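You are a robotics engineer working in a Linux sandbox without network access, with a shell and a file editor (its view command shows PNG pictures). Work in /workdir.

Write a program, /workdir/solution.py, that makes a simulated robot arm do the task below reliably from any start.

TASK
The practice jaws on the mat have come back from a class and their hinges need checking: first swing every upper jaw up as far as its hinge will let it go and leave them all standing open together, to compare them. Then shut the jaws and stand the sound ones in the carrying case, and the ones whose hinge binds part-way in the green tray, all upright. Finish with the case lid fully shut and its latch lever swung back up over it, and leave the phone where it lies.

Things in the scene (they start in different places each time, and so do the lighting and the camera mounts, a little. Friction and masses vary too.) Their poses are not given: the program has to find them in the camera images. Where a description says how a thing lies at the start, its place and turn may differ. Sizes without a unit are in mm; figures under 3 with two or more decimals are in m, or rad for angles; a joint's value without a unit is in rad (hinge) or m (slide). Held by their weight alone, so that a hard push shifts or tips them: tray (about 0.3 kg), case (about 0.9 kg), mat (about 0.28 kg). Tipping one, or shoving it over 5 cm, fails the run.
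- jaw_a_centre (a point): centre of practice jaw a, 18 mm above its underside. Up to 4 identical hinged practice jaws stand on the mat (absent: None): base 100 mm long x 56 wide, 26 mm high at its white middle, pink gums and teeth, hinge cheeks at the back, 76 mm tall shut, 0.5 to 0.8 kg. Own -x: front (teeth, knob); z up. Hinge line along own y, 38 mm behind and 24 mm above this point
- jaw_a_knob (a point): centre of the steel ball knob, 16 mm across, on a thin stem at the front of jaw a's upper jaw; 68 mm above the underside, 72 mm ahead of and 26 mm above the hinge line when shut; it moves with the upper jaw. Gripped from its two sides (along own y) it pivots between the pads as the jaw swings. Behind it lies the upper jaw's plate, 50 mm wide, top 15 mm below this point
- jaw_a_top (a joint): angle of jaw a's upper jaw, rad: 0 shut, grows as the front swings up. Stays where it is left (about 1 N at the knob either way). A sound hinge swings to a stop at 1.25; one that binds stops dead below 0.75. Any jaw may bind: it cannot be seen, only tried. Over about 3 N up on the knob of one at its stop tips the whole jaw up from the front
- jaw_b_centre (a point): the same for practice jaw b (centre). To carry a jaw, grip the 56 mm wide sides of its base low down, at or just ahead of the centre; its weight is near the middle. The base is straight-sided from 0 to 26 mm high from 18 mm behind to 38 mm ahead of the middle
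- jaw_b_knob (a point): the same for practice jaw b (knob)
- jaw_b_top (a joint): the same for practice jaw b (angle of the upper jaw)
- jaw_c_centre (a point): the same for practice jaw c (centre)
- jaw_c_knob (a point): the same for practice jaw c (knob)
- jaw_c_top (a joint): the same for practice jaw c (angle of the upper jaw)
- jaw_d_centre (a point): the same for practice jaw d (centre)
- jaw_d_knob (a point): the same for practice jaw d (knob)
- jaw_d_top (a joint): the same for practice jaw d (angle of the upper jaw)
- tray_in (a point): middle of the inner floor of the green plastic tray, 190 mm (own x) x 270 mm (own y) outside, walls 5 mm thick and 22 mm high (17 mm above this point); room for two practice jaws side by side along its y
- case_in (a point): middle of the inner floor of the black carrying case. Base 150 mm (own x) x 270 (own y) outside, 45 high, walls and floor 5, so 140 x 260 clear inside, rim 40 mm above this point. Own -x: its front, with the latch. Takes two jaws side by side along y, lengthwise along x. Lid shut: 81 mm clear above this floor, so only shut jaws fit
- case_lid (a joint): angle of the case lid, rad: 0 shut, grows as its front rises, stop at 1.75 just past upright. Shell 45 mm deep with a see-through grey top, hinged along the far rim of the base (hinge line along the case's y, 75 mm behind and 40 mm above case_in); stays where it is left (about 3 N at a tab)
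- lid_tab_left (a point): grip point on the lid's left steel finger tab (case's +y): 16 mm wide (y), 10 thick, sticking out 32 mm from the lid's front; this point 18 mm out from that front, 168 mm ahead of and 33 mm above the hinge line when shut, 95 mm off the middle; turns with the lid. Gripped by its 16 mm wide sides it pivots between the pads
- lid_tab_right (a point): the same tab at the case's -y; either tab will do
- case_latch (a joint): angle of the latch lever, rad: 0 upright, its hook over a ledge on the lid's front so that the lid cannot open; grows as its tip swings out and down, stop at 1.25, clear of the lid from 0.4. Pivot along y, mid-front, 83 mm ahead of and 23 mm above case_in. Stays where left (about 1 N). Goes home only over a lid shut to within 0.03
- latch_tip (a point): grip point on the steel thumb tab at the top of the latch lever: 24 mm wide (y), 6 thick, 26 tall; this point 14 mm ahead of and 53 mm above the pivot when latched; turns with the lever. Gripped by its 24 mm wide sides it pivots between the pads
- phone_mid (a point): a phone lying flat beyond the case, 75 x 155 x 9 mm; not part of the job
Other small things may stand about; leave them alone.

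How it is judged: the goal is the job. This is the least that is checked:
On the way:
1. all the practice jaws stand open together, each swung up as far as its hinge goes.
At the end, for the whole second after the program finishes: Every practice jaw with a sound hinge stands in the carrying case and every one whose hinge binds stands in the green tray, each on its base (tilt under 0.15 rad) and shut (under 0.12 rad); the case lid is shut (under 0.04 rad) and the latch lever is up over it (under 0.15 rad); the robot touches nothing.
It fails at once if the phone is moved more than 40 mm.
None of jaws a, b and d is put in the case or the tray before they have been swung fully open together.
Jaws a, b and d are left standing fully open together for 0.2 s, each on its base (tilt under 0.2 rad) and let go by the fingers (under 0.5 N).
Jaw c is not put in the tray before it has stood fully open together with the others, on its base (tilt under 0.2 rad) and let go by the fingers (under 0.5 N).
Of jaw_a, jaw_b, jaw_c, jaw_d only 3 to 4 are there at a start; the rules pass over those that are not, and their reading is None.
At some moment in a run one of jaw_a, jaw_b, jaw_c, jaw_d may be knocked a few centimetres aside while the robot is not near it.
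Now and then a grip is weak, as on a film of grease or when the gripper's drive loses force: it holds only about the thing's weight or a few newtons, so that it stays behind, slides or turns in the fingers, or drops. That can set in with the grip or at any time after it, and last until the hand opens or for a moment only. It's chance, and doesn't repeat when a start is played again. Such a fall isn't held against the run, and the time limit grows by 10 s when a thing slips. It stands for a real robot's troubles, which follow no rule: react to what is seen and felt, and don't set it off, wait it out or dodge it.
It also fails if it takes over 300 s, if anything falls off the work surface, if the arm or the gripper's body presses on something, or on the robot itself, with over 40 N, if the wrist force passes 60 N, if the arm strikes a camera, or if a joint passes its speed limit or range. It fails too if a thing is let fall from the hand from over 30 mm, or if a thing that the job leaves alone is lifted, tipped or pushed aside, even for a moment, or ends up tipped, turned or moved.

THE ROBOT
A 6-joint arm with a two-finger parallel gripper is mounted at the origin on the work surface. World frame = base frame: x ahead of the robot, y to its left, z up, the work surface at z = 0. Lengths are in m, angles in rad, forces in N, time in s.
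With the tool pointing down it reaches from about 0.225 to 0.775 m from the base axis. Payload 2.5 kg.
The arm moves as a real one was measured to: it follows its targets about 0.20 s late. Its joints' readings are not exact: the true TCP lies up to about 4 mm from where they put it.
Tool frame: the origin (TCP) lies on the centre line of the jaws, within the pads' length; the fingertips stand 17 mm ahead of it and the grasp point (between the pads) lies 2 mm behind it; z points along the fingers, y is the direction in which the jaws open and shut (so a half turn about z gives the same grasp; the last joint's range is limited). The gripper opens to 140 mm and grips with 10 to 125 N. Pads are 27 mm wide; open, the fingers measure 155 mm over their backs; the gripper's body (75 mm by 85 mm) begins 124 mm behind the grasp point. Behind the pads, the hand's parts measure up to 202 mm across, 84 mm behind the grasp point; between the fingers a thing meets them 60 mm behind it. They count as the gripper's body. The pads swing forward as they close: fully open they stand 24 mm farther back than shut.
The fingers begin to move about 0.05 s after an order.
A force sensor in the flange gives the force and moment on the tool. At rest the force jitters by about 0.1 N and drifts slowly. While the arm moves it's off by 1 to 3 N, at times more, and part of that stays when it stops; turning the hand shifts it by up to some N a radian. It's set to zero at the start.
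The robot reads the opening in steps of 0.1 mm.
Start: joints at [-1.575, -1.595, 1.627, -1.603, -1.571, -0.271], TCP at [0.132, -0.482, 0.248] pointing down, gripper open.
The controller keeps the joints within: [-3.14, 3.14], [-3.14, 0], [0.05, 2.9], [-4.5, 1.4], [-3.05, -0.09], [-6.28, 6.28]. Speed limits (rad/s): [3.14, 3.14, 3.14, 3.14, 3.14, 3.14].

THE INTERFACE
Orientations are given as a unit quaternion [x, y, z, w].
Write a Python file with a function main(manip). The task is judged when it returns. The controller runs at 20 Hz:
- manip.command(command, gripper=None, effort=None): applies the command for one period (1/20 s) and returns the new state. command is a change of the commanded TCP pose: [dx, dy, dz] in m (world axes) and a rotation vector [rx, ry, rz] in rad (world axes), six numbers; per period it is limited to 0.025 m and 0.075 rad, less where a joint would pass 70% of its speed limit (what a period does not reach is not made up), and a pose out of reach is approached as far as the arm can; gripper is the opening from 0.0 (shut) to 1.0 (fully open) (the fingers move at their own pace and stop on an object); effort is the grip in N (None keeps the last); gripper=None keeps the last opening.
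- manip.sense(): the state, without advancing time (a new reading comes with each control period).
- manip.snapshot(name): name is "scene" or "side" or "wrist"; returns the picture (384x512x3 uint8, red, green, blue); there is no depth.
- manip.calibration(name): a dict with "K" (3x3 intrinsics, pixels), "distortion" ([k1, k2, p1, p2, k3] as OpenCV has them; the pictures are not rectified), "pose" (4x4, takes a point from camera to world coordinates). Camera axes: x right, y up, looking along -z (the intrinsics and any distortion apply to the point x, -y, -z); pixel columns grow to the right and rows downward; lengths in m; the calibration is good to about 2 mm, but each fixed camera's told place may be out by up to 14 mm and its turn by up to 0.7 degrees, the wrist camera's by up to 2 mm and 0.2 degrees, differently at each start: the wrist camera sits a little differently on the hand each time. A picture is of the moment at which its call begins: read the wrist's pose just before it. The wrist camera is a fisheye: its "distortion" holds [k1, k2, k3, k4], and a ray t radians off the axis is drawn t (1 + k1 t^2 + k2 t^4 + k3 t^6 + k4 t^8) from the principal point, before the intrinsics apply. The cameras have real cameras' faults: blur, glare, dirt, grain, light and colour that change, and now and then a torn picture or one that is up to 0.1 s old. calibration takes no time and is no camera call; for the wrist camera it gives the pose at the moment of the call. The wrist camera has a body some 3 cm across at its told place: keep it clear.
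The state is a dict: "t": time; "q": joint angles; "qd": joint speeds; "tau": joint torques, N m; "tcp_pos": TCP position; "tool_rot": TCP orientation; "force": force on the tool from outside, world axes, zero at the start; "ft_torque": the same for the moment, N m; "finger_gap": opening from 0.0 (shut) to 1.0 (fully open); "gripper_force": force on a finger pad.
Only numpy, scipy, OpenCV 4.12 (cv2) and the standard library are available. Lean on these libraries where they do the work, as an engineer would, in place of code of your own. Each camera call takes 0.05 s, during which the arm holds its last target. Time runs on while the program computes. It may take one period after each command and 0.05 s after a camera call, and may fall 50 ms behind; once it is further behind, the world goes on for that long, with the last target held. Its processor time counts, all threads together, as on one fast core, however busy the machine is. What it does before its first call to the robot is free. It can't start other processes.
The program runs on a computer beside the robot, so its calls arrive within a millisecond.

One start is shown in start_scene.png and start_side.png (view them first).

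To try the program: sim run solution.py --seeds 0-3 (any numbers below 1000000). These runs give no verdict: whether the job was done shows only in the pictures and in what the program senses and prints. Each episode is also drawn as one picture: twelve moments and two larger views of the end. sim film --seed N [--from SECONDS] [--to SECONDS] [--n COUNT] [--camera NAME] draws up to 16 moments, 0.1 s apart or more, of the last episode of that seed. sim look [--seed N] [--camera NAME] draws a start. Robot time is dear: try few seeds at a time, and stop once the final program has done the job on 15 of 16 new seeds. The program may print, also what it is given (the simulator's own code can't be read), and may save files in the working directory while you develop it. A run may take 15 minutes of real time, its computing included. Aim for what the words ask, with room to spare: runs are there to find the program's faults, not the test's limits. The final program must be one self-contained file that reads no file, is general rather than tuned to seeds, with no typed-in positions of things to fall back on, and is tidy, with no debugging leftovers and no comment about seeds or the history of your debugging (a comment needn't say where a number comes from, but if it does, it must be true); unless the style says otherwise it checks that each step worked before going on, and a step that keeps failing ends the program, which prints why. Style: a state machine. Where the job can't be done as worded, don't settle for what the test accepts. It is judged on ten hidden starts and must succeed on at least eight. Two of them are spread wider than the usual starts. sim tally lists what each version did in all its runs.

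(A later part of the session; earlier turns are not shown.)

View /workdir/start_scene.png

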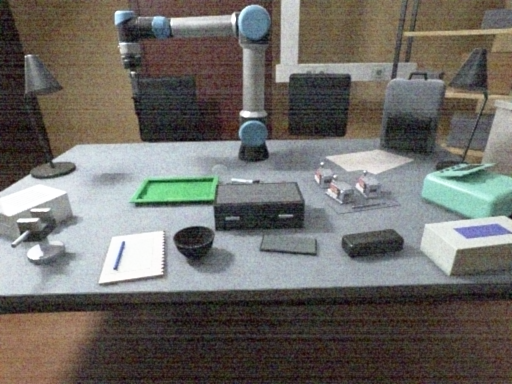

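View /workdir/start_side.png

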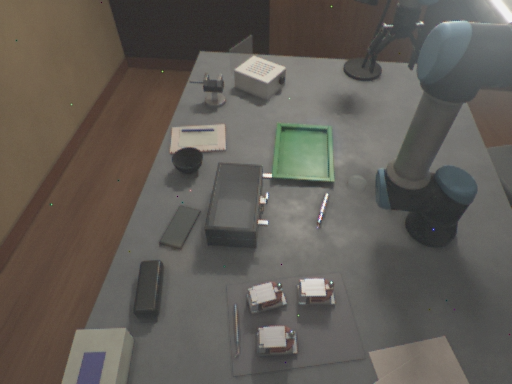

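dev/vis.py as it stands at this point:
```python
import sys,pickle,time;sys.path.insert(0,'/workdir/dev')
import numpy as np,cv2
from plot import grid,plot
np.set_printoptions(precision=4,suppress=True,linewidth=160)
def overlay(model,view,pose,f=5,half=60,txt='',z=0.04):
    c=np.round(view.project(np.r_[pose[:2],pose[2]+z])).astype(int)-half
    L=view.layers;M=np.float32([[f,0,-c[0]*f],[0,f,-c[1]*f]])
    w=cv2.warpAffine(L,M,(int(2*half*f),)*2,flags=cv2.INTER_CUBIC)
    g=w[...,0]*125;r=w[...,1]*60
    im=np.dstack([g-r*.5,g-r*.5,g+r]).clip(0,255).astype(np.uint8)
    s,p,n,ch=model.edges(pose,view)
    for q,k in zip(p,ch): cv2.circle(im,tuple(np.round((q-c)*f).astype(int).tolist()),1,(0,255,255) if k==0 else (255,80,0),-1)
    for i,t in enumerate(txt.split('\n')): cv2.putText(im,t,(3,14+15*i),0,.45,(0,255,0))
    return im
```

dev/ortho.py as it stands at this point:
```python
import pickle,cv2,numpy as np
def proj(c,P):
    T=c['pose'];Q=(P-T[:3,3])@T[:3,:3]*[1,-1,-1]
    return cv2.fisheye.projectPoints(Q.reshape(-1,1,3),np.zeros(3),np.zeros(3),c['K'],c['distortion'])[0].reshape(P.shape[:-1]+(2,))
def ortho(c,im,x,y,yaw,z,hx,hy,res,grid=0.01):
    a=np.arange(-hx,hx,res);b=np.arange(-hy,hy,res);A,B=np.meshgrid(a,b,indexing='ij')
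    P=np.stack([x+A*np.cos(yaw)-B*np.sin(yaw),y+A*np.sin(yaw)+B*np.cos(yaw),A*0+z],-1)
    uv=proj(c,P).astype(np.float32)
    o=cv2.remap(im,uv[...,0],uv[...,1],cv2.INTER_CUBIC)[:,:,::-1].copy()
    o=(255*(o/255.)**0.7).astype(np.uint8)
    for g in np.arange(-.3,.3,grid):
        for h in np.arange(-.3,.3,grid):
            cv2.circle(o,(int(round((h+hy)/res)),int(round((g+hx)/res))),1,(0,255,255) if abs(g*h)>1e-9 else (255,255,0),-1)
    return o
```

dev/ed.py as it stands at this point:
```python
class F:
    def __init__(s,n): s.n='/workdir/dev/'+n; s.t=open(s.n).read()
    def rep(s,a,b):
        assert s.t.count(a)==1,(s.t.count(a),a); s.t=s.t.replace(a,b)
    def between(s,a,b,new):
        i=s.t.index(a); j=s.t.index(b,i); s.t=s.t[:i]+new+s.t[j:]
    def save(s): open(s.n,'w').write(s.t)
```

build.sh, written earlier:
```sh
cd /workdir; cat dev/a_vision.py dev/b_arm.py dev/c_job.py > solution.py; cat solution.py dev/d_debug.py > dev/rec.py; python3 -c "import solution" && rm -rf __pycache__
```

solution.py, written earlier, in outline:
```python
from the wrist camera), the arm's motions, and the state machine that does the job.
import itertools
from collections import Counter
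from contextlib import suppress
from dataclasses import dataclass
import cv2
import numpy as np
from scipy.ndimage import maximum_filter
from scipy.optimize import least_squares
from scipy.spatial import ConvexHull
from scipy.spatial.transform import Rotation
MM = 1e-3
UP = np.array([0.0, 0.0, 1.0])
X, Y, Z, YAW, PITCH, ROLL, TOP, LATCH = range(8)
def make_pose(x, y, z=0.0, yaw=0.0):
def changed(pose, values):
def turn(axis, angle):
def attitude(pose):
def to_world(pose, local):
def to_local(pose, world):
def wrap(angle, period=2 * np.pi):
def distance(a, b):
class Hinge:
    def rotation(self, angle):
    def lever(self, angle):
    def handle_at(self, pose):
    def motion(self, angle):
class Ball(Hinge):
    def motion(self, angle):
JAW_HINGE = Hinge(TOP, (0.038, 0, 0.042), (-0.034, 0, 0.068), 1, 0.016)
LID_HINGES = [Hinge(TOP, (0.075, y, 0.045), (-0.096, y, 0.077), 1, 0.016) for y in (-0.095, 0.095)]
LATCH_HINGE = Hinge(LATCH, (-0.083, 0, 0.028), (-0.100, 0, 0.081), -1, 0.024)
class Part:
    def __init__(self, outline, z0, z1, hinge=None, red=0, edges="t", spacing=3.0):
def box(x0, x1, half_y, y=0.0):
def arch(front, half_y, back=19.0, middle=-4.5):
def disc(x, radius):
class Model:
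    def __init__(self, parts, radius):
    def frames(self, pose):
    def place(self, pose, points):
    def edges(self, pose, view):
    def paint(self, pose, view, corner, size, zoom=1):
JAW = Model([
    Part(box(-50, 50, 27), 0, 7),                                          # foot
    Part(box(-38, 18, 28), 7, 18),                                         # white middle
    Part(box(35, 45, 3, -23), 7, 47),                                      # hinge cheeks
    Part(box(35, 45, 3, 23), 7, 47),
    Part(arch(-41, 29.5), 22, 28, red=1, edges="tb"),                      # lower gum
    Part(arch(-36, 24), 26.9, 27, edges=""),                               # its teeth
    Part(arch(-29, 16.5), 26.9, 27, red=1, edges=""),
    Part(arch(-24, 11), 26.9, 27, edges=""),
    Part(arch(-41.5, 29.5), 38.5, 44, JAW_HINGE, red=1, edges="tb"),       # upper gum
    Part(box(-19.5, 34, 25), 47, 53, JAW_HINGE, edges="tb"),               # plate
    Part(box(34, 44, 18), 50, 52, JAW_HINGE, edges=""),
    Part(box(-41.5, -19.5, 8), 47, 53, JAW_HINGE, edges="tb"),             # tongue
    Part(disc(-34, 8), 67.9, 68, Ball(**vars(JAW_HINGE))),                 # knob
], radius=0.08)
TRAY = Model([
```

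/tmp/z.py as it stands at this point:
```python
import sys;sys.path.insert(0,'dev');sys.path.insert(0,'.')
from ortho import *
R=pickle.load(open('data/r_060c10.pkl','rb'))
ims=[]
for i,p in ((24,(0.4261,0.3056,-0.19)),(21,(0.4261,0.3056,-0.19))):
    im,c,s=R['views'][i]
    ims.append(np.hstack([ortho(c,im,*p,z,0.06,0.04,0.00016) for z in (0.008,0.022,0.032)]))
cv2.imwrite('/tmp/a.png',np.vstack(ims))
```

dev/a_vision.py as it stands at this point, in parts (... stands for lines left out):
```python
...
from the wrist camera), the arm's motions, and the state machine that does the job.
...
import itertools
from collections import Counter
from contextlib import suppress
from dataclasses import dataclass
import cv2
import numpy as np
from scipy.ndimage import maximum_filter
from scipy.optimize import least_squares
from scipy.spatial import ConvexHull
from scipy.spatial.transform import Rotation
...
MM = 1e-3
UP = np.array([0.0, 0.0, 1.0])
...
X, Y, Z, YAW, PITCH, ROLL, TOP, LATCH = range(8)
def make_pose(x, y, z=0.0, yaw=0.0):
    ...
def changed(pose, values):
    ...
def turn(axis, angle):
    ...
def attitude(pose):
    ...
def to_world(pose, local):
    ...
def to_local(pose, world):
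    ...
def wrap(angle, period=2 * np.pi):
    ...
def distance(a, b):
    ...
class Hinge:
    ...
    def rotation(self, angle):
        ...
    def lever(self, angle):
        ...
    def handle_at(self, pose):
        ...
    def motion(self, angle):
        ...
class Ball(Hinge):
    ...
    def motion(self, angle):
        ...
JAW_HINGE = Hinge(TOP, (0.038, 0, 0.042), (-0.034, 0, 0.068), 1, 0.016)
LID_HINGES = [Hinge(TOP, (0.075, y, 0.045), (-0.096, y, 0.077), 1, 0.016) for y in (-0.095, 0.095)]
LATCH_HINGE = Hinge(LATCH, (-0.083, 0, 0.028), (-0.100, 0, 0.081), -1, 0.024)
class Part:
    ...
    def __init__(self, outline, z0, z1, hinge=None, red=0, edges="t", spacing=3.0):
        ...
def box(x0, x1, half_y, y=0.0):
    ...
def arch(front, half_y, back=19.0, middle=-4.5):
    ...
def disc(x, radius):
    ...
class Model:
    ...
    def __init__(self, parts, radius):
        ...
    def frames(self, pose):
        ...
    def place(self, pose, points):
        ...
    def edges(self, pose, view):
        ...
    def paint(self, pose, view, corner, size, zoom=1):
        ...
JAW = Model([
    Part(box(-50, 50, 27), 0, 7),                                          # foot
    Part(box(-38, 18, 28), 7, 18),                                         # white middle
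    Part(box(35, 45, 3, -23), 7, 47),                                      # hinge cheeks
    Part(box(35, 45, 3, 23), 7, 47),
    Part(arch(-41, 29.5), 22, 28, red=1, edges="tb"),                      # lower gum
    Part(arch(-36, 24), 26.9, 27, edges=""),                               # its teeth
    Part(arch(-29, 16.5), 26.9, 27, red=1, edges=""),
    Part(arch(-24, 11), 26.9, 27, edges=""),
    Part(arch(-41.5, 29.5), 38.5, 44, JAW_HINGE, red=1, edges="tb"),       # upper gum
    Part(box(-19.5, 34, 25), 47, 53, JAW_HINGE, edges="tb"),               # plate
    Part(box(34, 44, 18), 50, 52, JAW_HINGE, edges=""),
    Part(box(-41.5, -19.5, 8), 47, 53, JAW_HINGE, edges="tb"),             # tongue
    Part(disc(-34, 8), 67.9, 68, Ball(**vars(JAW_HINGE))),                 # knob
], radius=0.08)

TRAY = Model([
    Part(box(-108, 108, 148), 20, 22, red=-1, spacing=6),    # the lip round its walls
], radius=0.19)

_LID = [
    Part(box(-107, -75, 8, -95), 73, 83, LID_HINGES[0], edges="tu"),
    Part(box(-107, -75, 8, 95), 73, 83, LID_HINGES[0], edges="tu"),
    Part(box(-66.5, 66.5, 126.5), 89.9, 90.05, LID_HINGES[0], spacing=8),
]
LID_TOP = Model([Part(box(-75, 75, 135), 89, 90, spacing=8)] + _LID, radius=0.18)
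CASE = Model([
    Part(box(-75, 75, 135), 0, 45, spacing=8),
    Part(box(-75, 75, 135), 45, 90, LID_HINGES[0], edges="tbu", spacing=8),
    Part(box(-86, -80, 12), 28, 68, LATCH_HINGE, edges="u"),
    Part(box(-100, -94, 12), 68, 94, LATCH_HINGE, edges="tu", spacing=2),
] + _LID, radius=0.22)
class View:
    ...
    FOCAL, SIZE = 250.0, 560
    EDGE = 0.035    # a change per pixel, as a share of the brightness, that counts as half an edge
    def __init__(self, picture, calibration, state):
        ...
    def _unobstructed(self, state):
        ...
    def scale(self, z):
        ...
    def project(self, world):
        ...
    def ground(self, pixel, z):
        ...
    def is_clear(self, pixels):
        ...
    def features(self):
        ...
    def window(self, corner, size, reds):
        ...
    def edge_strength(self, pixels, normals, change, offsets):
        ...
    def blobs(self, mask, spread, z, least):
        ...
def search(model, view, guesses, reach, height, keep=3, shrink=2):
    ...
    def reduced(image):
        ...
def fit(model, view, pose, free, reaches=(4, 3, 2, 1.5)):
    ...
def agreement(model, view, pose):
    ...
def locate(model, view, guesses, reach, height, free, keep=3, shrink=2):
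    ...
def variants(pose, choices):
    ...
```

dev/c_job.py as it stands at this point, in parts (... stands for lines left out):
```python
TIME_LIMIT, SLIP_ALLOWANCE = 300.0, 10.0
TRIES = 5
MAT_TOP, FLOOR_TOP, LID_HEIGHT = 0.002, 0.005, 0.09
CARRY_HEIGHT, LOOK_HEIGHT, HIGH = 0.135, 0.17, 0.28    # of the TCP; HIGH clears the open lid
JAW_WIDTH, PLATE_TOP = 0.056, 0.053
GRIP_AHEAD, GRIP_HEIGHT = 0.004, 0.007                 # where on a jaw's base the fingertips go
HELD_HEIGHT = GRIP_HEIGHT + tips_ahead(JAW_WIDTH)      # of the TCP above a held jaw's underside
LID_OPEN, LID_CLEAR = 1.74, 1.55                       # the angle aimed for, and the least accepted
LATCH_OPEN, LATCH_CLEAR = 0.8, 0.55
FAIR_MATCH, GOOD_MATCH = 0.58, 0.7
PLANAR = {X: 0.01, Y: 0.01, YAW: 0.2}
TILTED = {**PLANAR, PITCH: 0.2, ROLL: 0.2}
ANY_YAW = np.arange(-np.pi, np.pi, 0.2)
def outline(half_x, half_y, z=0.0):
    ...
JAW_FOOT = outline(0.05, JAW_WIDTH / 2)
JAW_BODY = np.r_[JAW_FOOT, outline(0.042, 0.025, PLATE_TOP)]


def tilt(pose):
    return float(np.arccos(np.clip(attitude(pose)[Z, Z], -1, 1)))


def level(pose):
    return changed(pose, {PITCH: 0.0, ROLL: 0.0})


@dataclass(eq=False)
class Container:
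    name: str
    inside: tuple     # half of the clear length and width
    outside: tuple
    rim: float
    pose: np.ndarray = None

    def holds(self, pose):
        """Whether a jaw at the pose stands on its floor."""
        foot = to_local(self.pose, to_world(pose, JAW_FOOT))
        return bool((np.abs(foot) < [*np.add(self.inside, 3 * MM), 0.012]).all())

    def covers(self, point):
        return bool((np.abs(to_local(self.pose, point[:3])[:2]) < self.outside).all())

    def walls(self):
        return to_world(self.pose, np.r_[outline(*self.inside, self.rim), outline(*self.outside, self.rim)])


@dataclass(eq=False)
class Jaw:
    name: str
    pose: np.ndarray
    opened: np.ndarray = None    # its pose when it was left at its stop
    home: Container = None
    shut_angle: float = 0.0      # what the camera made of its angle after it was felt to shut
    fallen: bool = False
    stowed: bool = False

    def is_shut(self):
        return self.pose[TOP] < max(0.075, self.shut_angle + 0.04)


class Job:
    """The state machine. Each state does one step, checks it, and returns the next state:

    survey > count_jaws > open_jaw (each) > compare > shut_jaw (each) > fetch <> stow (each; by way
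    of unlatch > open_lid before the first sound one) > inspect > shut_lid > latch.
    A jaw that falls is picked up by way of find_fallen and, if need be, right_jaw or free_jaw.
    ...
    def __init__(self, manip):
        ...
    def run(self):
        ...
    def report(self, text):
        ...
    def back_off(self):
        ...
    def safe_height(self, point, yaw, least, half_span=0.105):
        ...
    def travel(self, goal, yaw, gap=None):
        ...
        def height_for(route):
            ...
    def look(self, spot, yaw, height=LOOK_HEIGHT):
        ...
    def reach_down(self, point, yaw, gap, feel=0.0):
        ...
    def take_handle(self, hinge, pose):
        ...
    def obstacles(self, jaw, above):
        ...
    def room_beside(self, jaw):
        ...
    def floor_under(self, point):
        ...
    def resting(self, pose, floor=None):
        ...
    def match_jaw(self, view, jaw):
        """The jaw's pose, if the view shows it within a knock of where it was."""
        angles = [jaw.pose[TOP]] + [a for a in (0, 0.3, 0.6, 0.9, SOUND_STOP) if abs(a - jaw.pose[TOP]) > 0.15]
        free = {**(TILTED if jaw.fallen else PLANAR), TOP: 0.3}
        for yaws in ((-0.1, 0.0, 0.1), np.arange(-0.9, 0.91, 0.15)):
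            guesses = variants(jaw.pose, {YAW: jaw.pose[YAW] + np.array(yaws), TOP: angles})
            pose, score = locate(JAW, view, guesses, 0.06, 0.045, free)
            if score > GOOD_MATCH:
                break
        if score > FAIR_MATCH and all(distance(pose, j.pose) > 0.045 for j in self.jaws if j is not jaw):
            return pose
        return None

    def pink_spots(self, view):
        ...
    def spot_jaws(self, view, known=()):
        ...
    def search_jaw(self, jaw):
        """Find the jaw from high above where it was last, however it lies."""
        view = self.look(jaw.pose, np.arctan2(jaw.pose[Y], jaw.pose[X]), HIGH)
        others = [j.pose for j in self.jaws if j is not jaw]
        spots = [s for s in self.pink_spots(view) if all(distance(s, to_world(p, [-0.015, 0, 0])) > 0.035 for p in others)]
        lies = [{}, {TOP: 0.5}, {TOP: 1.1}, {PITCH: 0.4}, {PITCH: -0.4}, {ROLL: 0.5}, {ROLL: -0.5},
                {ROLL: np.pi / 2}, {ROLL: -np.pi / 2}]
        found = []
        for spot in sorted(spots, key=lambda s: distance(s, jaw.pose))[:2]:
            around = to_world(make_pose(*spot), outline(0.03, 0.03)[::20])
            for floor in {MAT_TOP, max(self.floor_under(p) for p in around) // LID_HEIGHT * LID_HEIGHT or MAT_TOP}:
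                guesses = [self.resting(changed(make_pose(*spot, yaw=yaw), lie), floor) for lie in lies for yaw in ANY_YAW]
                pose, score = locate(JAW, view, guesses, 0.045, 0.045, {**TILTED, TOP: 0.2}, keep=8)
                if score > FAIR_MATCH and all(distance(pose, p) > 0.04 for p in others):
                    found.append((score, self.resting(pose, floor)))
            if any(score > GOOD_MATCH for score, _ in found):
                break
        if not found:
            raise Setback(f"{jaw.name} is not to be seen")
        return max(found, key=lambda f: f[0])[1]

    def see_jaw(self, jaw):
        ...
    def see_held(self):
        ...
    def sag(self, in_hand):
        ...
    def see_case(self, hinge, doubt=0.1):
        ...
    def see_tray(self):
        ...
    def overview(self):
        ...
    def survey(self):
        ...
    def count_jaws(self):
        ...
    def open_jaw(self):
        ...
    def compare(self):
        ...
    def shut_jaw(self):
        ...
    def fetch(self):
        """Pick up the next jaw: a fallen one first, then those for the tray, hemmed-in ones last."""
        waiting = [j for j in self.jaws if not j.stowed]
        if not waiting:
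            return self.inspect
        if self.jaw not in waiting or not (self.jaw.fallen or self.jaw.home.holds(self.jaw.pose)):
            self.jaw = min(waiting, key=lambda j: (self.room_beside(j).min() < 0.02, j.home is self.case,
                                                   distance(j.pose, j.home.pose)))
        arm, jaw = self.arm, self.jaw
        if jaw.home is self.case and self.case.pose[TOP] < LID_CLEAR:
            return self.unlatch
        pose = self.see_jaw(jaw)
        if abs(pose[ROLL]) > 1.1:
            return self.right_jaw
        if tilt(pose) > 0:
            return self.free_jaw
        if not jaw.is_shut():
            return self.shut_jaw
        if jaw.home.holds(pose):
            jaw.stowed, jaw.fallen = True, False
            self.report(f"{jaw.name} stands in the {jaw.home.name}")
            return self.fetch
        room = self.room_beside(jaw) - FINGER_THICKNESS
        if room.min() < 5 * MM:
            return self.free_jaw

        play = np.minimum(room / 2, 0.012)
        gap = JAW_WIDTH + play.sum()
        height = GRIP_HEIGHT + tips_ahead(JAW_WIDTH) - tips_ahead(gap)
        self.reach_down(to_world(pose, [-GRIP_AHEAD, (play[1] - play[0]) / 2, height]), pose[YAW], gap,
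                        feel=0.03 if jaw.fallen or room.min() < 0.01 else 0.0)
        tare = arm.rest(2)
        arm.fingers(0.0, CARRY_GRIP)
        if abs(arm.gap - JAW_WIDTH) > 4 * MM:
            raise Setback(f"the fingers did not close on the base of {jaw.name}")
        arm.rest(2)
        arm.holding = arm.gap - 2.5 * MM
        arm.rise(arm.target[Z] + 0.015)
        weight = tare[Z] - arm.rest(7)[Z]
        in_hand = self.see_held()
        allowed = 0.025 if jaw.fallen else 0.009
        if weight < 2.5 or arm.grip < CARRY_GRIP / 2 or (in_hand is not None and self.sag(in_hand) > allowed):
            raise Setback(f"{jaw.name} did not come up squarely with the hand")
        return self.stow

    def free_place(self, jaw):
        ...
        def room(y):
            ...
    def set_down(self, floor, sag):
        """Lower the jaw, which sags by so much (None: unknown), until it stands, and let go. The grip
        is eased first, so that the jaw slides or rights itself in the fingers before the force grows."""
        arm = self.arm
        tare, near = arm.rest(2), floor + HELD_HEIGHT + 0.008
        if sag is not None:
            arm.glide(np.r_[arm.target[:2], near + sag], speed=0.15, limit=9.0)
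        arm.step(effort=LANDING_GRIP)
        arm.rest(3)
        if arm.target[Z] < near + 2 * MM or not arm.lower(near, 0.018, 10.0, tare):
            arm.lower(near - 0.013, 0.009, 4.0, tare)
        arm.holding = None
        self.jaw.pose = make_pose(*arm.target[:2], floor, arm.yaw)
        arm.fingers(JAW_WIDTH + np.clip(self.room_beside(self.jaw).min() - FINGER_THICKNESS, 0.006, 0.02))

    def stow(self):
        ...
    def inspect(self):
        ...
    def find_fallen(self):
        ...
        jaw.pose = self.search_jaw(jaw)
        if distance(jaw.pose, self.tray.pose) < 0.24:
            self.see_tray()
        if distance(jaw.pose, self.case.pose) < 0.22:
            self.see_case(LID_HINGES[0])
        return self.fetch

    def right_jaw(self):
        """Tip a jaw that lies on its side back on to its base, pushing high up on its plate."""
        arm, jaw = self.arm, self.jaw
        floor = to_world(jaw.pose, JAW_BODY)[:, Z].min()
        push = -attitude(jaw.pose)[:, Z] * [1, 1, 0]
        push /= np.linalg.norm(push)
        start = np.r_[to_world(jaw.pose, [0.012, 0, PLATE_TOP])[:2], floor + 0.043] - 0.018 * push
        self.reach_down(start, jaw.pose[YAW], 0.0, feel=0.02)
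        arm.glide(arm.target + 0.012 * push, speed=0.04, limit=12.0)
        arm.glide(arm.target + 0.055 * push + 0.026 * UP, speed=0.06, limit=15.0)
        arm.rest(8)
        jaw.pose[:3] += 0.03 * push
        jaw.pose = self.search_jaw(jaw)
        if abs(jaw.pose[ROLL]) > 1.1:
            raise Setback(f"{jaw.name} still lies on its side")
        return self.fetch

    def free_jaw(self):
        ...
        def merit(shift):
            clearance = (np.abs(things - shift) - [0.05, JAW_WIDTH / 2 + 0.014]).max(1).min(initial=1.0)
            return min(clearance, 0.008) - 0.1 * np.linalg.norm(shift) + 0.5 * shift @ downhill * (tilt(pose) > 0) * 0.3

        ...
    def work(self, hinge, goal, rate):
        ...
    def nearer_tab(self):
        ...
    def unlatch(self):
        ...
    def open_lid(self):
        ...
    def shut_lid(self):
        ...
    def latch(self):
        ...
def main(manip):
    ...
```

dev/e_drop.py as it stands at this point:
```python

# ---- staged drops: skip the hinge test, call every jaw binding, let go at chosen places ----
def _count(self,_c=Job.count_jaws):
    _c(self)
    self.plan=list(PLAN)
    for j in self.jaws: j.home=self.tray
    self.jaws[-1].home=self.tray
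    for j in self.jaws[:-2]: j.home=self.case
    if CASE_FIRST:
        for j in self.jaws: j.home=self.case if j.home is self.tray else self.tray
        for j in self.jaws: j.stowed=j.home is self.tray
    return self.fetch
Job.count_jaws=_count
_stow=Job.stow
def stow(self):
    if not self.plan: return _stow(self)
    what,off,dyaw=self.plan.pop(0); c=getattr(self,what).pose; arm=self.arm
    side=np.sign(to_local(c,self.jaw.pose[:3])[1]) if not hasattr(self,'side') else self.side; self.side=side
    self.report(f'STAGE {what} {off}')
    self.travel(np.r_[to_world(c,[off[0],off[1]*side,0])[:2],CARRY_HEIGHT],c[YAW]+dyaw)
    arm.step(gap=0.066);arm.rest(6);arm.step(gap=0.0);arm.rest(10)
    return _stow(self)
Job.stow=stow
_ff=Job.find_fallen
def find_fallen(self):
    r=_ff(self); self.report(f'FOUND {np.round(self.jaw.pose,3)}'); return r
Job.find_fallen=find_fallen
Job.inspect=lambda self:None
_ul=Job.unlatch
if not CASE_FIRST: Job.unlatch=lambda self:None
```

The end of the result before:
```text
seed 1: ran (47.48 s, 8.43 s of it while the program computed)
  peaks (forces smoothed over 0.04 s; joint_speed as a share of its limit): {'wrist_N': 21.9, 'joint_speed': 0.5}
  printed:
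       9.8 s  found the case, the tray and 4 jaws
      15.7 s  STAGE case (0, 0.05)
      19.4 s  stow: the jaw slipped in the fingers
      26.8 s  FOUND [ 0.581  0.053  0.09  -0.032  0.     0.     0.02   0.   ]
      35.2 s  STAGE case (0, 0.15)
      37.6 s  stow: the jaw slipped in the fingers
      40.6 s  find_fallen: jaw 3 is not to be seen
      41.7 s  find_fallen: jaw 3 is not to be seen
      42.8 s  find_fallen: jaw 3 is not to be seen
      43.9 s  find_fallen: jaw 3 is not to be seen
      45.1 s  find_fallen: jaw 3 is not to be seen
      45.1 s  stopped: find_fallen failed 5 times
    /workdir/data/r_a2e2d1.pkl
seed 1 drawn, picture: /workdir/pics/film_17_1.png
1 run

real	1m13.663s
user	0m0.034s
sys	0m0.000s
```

```bash
cd /workdir; cat > dev/raw.py <<'E'
from vis import *
R=pickle.load(open(sys.argv[1],'rb'));a,b=map(float,sys.argv[2:4])
ims=[]
for i,(p,c,s) in enumerate(R['views']):
    if a<=s['t']<=b:
        im=cv2.resize((255*(p[40:280,130:380,::-1]/255.)**.65).astype(np.uint8),None,fx=2.4,fy=2.4,interpolation=cv2.INTER_CUBIC);cv2.putText(im,f"v{i} t{s['t']:.0f}",(3,15),0,.5,(0,255,0));ims.append(im)
cv2.imwrite('/tmp/a.png',grid(ims[:9],3))
E
python3 dev/raw.py data/r_a2e2d1.pkl 36 43; sim film --seed 1 --from 37 --to 39 --n 12 --camera side
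```

View /tmp/a.png

```text
picture: /workdir/pics/part_0_1.png
```

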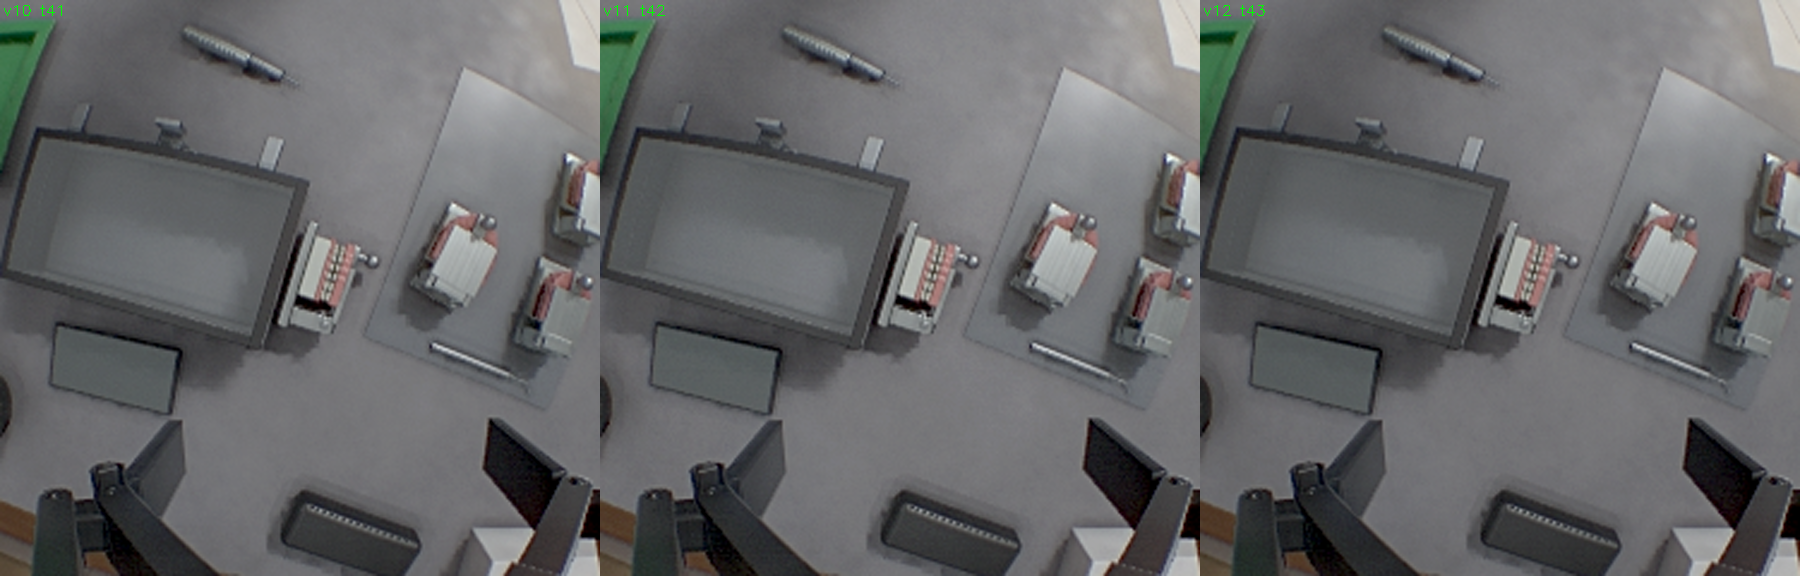

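```bash
cd /workdir; cat > /tmp/z.py <<'E'
import sys;sys.path.insert(0,'dev');sys.path.insert(0,'.')
from vis import *;from solution import *;from ortho import ortho
R=pickle.load(open('data/r_a2e2d1.pkl','rb'))
for i,n,p,s in R['fits']:
    if i==10: print(p,s)
v=View(*R['views'][10]);print(v.blobs(v.red > 0.06, 0.02, 0.045, 0.06))
g=[changed(make_pose(0.575,0.165,0.028,y),{ROLL:-np.pi/2}) for y in np.arange(-.4,.4,.1)]
p,s=locate(JAW,v,g,0.03,0.02,{**TILTED,TOP:.2});print(p,s)
im,c,_=R['views'][10]
cv2.imwrite('/tmp/a.png',np.hstack([overlay(JAW,v,p,8,50),ortho(c,im,p[0],p[1],p[3],0.055,0.08,0.09,0.0002)[:800]]))
E
python3 /tmp/z.py
```

View /tmp/a.png

```text
[ 0.598   0.1985  0.03   -0.1327 -0.1302  1.5708  0.1019  0.    ] 0.29248795260057664
[array([0.5225, 0.4061]), array([0.3955, 0.4131]), array([0.579 , 0.1874]), array([0.5014, 0.2932])]
[ 0.58    0.1536  0.028  -0.0493  0.6884 -1.5199 -0.055   0.    ] 0.7741430592421311
```

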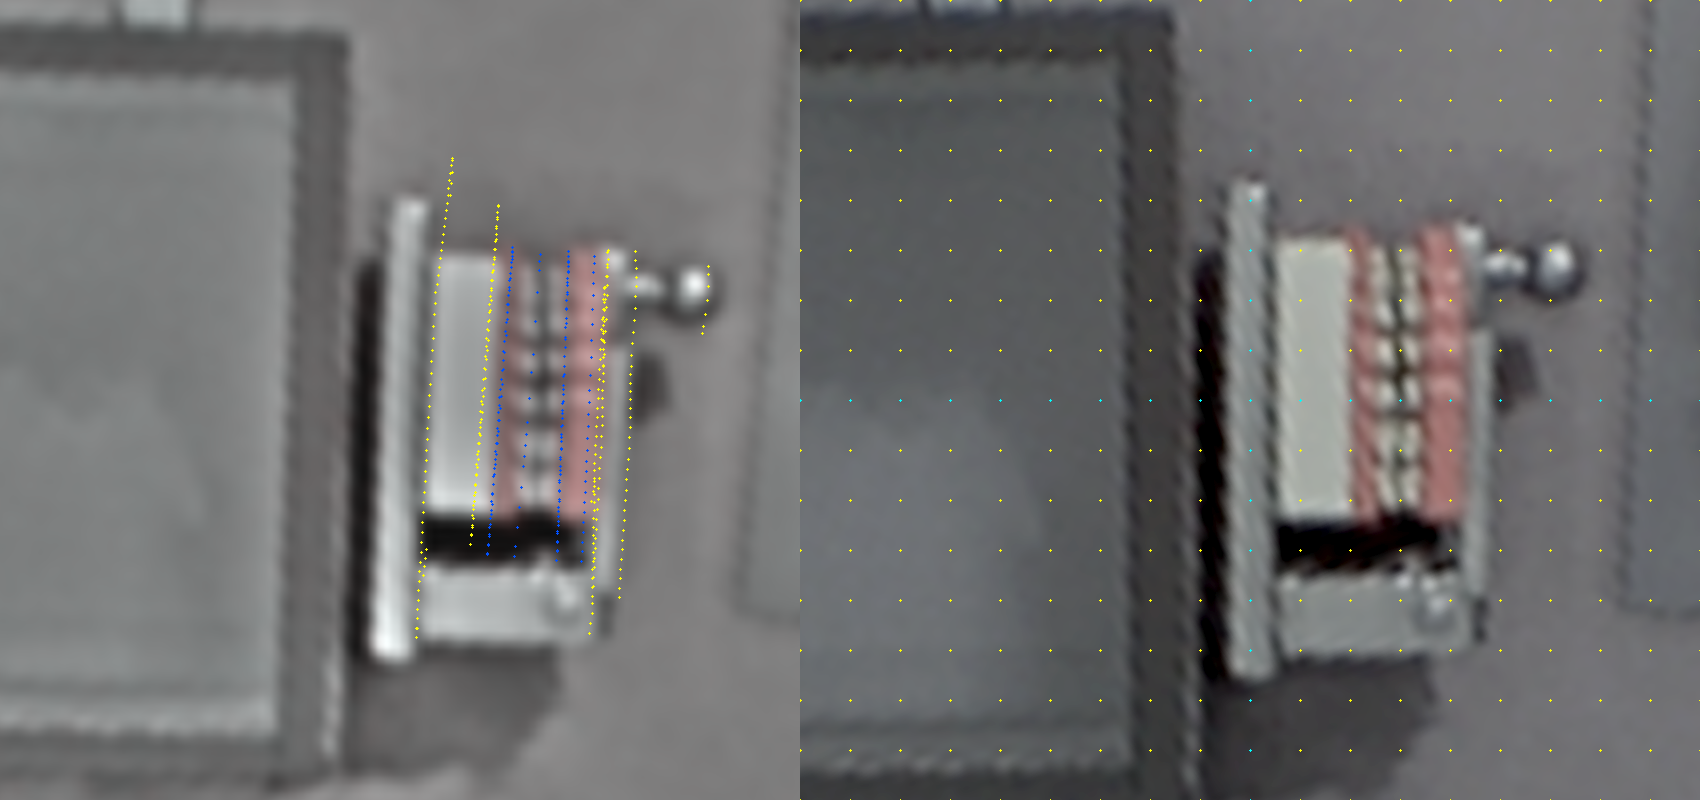

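```bash
cd /workdir; python3 - <<'E'
import sys;sys.path.insert(0,'dev')
from ed import F
f=F('a_vision.py')
f.rep("TRAY = Model([",'''JAW_FROM_SIDE = Model([
    Part(box(-50, 50, 27), 0, 9, edges="tbu"),
    Part(box(-38, 18, 28), 9, 24, edges="tu"),
    Part(box(28, 44, 26), 9, 48, edges="u"),
    Part(arch(-41, 29.5), 24, 30, red=1, edges="tb"),
    Part(arch(-41.5, 29.5), 38.5, 47.5, JAW_HINGE, red=1, edges="tb"),
    Part(box(-19.5, 34, 25), 48, 53, JAW_HINGE),
], radius=0.1)

TRAY = Model([''')
f.save()
f=F('c_job.py')
f.rep('''def level(pose):''','''def on_side(pose):
    return abs(pose[ROLL]) > 1.1


def level(pose):''')
f.rep('''        free = {**(TILTED if jaw.fallen else PLANAR), TOP: 0.3}
''','''        model = JAW_FROM_SIDE if on_side(jaw.pose) else JAW
        free = {**(TILTED if jaw.fallen and model is JAW else PLANAR), TOP: 0.3}
''')
f.rep("pose, score = locate(JAW, view, guesses, 0.06, 0.045, free)","pose, score = locate(model, view, guesses, 0.06, 0.045, free)")
f.between("        others = [j.pose for j in self.jaws if j is not jaw]\n        spots","        if not found:",'''        others = [j.pose for j in self.jaws if j is not jaw]
        gums = [to_world(pose, [-0.015, 0, 0]) for pose in others]
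        spots = [spot for spot in self.pink_spots(view) if all(distance(spot, gum) > 0.035 for gum in gums)]
        ways = [(JAW, TILTED, [{}, {TOP: 0.5}, {TOP: 1.1}, {PITCH: 0.4}, {PITCH: -0.4}, {ROLL: 0.5}, {ROLL: -0.5}]),
                (JAW_FROM_SIDE, PLANAR, [{ROLL: roll, TOP: top} for roll in (-np.pi / 2, np.pi / 2) for top in (0, 0.4)])]
        found = []
        for spot in sorted(spots, key=lambda s: distance(s, jaw.pose))[:2]:
            floors = [MAT_TOP] + [LID_HEIGHT] * (self.floor_under(np.r_[spot, 0]) == LID_HEIGHT)
            for floor, (model, free, lies) in itertools.product(floors, ways):
                guesses = [self.resting(changed(make_pose(*spot, yaw=yaw), lie), floor)
                           for lie in lies for yaw in ANY_YAW]
                pose, score = locate(model, view, guesses, 0.05, 0.04, {**free, TOP: 0.2}, keep=6)
                if score > FAIR_MATCH and all(distance(pose, other) > 0.04 for other in others):
                    found.append((score, self.resting(pose, floor)))
            if any(score > GOOD_MATCH for score, _ in found):
                break
''')
f.rep('''        if abs(pose[ROLL]) > 1.1:
            return self.right_jaw''','''        if on_side(pose):
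            return self.right_jaw if distance(pose, jaw.opened) < 0.03 else self.carry_back''')
f.rep("if abs(jaw.pose[ROLL]) > 1.1:","if on_side(jaw.pose):")
f.rep("arm.fingers(JAW_WIDTH + np.clip(self","arm.fingers(arm.gap + np.clip(self")
f.rep("    def right_jaw(self):",'''    def carry_back(self):
        """Lift a jaw that lies on its side by its ends, back to where it stood: there is room to right it."""
        arm, jaw = self.arm, self.jaw
        hold, floor = [0, 0, 0.026], to_world(jaw.pose, JAW_BODY)[:, Z].min()
        across = np.copysign(np.pi / 2, wrap(np.arctan2(jaw.pose[Y], jaw.pose[X]) - jaw.pose[YAW]))
        self.reach_down(np.r_[to_world(jaw.pose, hold)[:2], floor + 0.02], jaw.pose[YAW] + across, 0.116, feel=0.04)
        arm.fingers(0.0, CARRY_GRIP)
        if arm.gap < 0.07:
            raise Setback(f"the fingers did not get hold of {jaw.name}", then=self.find_fallen)
        arm.holding = 0.06
        sag = arm.target[Z] - floor - HELD_HEIGHT + 0.015
        goal = to_world(changed(jaw.opened, {ROLL: jaw.pose[ROLL]}), hold)
        arm.rise(CARRY_HEIGHT + sag, speed=0.15)
        self.travel(np.r_[goal[:2], arm.target[Z]], jaw.opened[YAW] + across)
        self.set_down(MAT_TOP, sag)
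        return self.find_fallen

    def right_jaw(self):''')
f.rep("if need be, right_jaw or free_jaw.","if need be, free_jaw or\n    carry_back > right_jaw.")
f.rep("0.5 * shift @ downhill * (tilt(pose) > 0) * 0.3","0.15 * shift @ downhill")
f.save()
f=F('e_drop.py')
f.rep("j.home=self.tray\n    self.jaws[-1]","j.home=self.tray; j.opened=j.pose.copy()\n    self.jaws[-1]")
f.save()
E
sh dev/build.sh
cat > dev/mk.sh <<'E'
cd /workdir; (cat dev/rec.py; echo "CASE_FIRST=$2; PLAN=$3"; cat dev/e_drop.py) > dev/$1.py
E
sh dev/mk.sh drop1 False "[('case',(0,0.15),0),('tray',(0,0.13),0),('tray',(0.09,0.03),0),('case',(0,0.175),0)]"
sh dev/mk.sh drop2 True "[('case',(0,0.125),0),('case',(-0.06,0.05),0),('case',(0,0.15),0),('case',(0,0.0),0.3)]"
sim run dev/drop1.py --seeds 1 & sleep 2; sim run dev/drop2.py --seeds 22; wait
```

```text
seed 1: ran (24.97 s, 3.08 s of it while the program computed)
  peaks (forces smoothed over 0.04 s; joint_speed as a share of its limit): {'wrist_N': 22.09, 'joint_speed': 0.5}
  printed:
       9.9 s  found the case, the tray and 4 jaws
      15.9 s  STAGE case (0, 0.15)
      19.5 s  stow: the jaw slipped in the fingers
    Traceback (most recent call last):
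      File "/workdir/dev/drop1.py", line 1394, in main
        try: _main(manip)
             ~~~~~^^^^^^^
      File "/workdir/dev/drop1.py", line 1363, in main
        Job(manip).run()
        ~~~~~~~~~~~~~~^^
      File "/workdir/dev/drop1.py", line 788, in run
        state = state()
      File "/workdir/dev/drop1.py", line 1424, in find_fallen
        r=_ff(self); self.report(f'FOUND {np.round(self.jaw.pose,3)}'); return r
      File "/workdir/dev/drop1.py", line 1237, in find_fallen
        jaw.pose = self.search_jaw(jaw)
                   ~~~~~~~~~~~~~~~^^^^^
      File "/workdir/dev/drop1.py", line 956, in search_jaw
        pose, score = locate(model, view, guesses, 0.05, 0.04, {**free, TOP: 0.2}, keep=6)
                      ~~~~~~^^^^^^^^^^^^^^^^^^^^^^^^^^^^^^^^^^^^^^^^^^^^^^^^^^^^^^^^^^^^^^
      File "/workdir/dev/drop1.py", line 1382, in loc
        p,s=lo(model,view,*a,**k); _REC['fits'].append((view.id,[n for n in ('JAW','TRAY','LID_TOP','CASE') if globals()[n] is model][0],p.copy(),s)); return p,s
                                                                ~~~~~~~~~~~~~~~~~~~~~~~~~~~~~~~~~~~~~~~~~~~~~~~~~~~~~~~~~~~~~~~~~~~~~^^^
    IndexError: list index out of range
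    
    /workdir/data/r_a6c051.pkl
seed 1 drawn, picture: /workdir/pics/film_18_1.png
1 run
seed 22: ran (43.22 s, 3.57 s of it while the program computed)
  peaks (forces smoothed over 0.04 s; joint_speed as a share of its limit): {'wrist_N': 7.07, 'joint_speed': 0.5}
  printed:
      10.3 s  found the case, the tray and 4 jaws
      28.0 s  the case is open
      34.9 s  STAGE case (0, 0.125)
      38.4 s  stow: the jaw slipped in the fingers
    Traceback (most recent call last):
      File "/workdir/dev/drop2.py", line 1394, in main
        try: _main(manip)
             ~~~~~^^^^^^^
      File "/workdir/dev/drop2.py", line 1363, in main
        Job(manip).run()
        ~~~~~~~~~~~~~~^^
      File "/workdir/dev/drop2.py", line 788, in run
        state = state()
      File "/workdir/dev/drop2.py", line 1424, in find_fallen
        r=_ff(self); self.report(f'FOUND {np.round(self.jaw.pose,3)}'); return r
      File "/workdir/dev/drop2.py", line 1237, in find_fallen
        jaw.pose = self.search_jaw(jaw)
                   ~~~~~~~~~~~~~~~^^^^^
      File "/workdir/dev/drop2.py", line 956, in search_jaw
        pose, score = locate(model, view, guesses, 0.05, 0.04, {**free, TOP: 0.2}, keep=6)
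                      ~~~~~~^^^^^^^^^^^^^^^^^^^^^^^^^^^^^^^^^^^^^^^^^^^^^^^^^^^^^^^^^^^^^^
      File "/workdir/dev/drop2.py", line 1382, in loc
        p,s=lo(model,view,*a,**k); _REC['fits'].append((view.id,[n for n in ('JAW','TRAY','LID_TOP','CASE') if globals()[n] is model][0],p.copy(),s)); return p,s
                                                                ~~~~~~~~~~~~~~~~~~~~~~~~~~~~~~~~~~~~~~~~~~~~~~~~~~~~~~~~~~~~~~~~~~~~~^^^
    IndexError: list index out of range
    
    /workdir/data/r_896d38.pkl
seed 22 drawn, picture: /workdir/pics/film_19_22.png
1 run
```

```bash
cd /workdir; sed -i "s/('JAW','TRAY'/('JAW','JAW_FROM_SIDE','TRAY'/" dev/d_debug.py; sh dev/build.sh
sh dev/mk.sh drop1 False "[('case',(0,0.15),0),('tray',(0,0.13),0),('tray',(0.09,0.03),0),('case',(0,0.175),0)]"
sh dev/mk.sh drop2 True "[('case',(0,0.125),0),('case',(-0.06,0.05),0),('case',(0,0.15),0),('case',(0,0.0),0.3)]"
sim run dev/drop1.py --seeds 1 > /tmp/o1 & sleep 2; sim run dev/drop2.py --seeds 22; wait; cat /tmp/o1
```

```text
seed 22: stopped at 48.15 s: the force at the wrist passed 60 N (48.15 s, 3.38 s of it while the program computed)
  peaks (forces smoothed over 0.04 s; joint_speed as a share of its limit): {'wrist_N': 64.36, 'joint_speed': 0.5}
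  printed:
      10.2 s  found the case, the tray and 4 jaws
      27.8 s  the case is open
      34.7 s  STAGE case (0, 0.125)
      38.2 s  stow: the jaw slipped in the fingers
      42.7 s  FOUND [0.547 0.058 0.03  0.156 0.    1.571 0.058 0.   ]
    /workdir/data/r_2d90a1.pkl
seed 22 drawn, picture: /workdir/pics/film_21_22.png
1 run
seed 1: ran (232.11 s, 23.26 s of it while the program computed)
  peaks (forces smoothed over 0.04 s; joint_speed as a share of its limit): {'wrist_N': 40.54, 'joint_speed': 0.5}
  printed:
       9.8 s  found the case, the tray and 4 jaws
      15.9 s  STAGE case (0, 0.15)
      19.4 s  stow: the jaw slipped in the fingers
      24.7 s  FOUND [ 0.586  0.15   0.03  -0.038  0.    -1.571  0.     0.   ]
      44.0 s  FOUND [ 0.4    0.313  0.03  -0.207  0.    -1.571  0.008  0.   ]
      67.0 s  STAGE tray (0, 0.13)
      71.7 s  stow: the jaw slipped in the fingers
      75.9 s  FOUND [ 0.428 -0.234  0.03  -3.185  0.    -1.571  0.098  0.   ]
      86.0 s  carry_back: the fingers did not get hold of jaw 3
      91.9 s  FOUND [ 0.44  -0.235  0.03  -0.022  0.     1.571  0.006  0.   ]
     115.2 s  FOUND [ 0.399  0.312  0.03  -0.193  0.     1.571  0.     0.   ]
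     138.4 s  STAGE tray (0.09, 0.03)
     143.9 s  stow: the jaw slipped in the fingers
     148.2 s  FOUND [ 0.546 -0.335  0.026 -0.05   0.488 -0.018  0.     0.   ]
     161.5 s  jaw 3 has been slid clear
     165.9 s  FOUND [ 0.629 -0.336  0.002 -0.059  0.     0.     0.057  0.   ]
     174.5 s  STAGE case (0, 0.175)
     179.2 s  stow: the jaw slipped in the fingers
     183.7 s  FOUND [ 0.568  0.182  0.002 -0.019  0.     0.     0.104  0.   ]
     188.9 s  free_jaw: the fingers did not get hold of jaw 3
     193.8 s  FOUND [ 0.569  0.182  0.002 -0.027  0.     0.     0.     0.   ]
     199.1 s  free_jaw: the fingers did not get hold of jaw 3
     204.2 s  FOUND [ 0.568  0.182  0.002 -0.022  0.     0.     0.019  0.   ]
     209.4 s  free_jaw: the fingers did not get hold of jaw 3
     214.5 s  FOUND [ 0.568  0.182  0.002 -0.028  0.     0.     0.012  0.   ]
     219.8 s  free_jaw: the fingers did not get hold of jaw 3
     224.6 s  FOUND [ 0.569  0.182  0.002 -0.025  0.     0.     0.019  0.   ]
     229.8 s  free_jaw: the fingers did not get hold of jaw 3
     230.8 s  stopped: free_jaw failed 5 times
    /workdir/data/r_935f5d.pkl
seed 1 drawn, picture: /workdir/pics/film_20_1.png
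1 run
```

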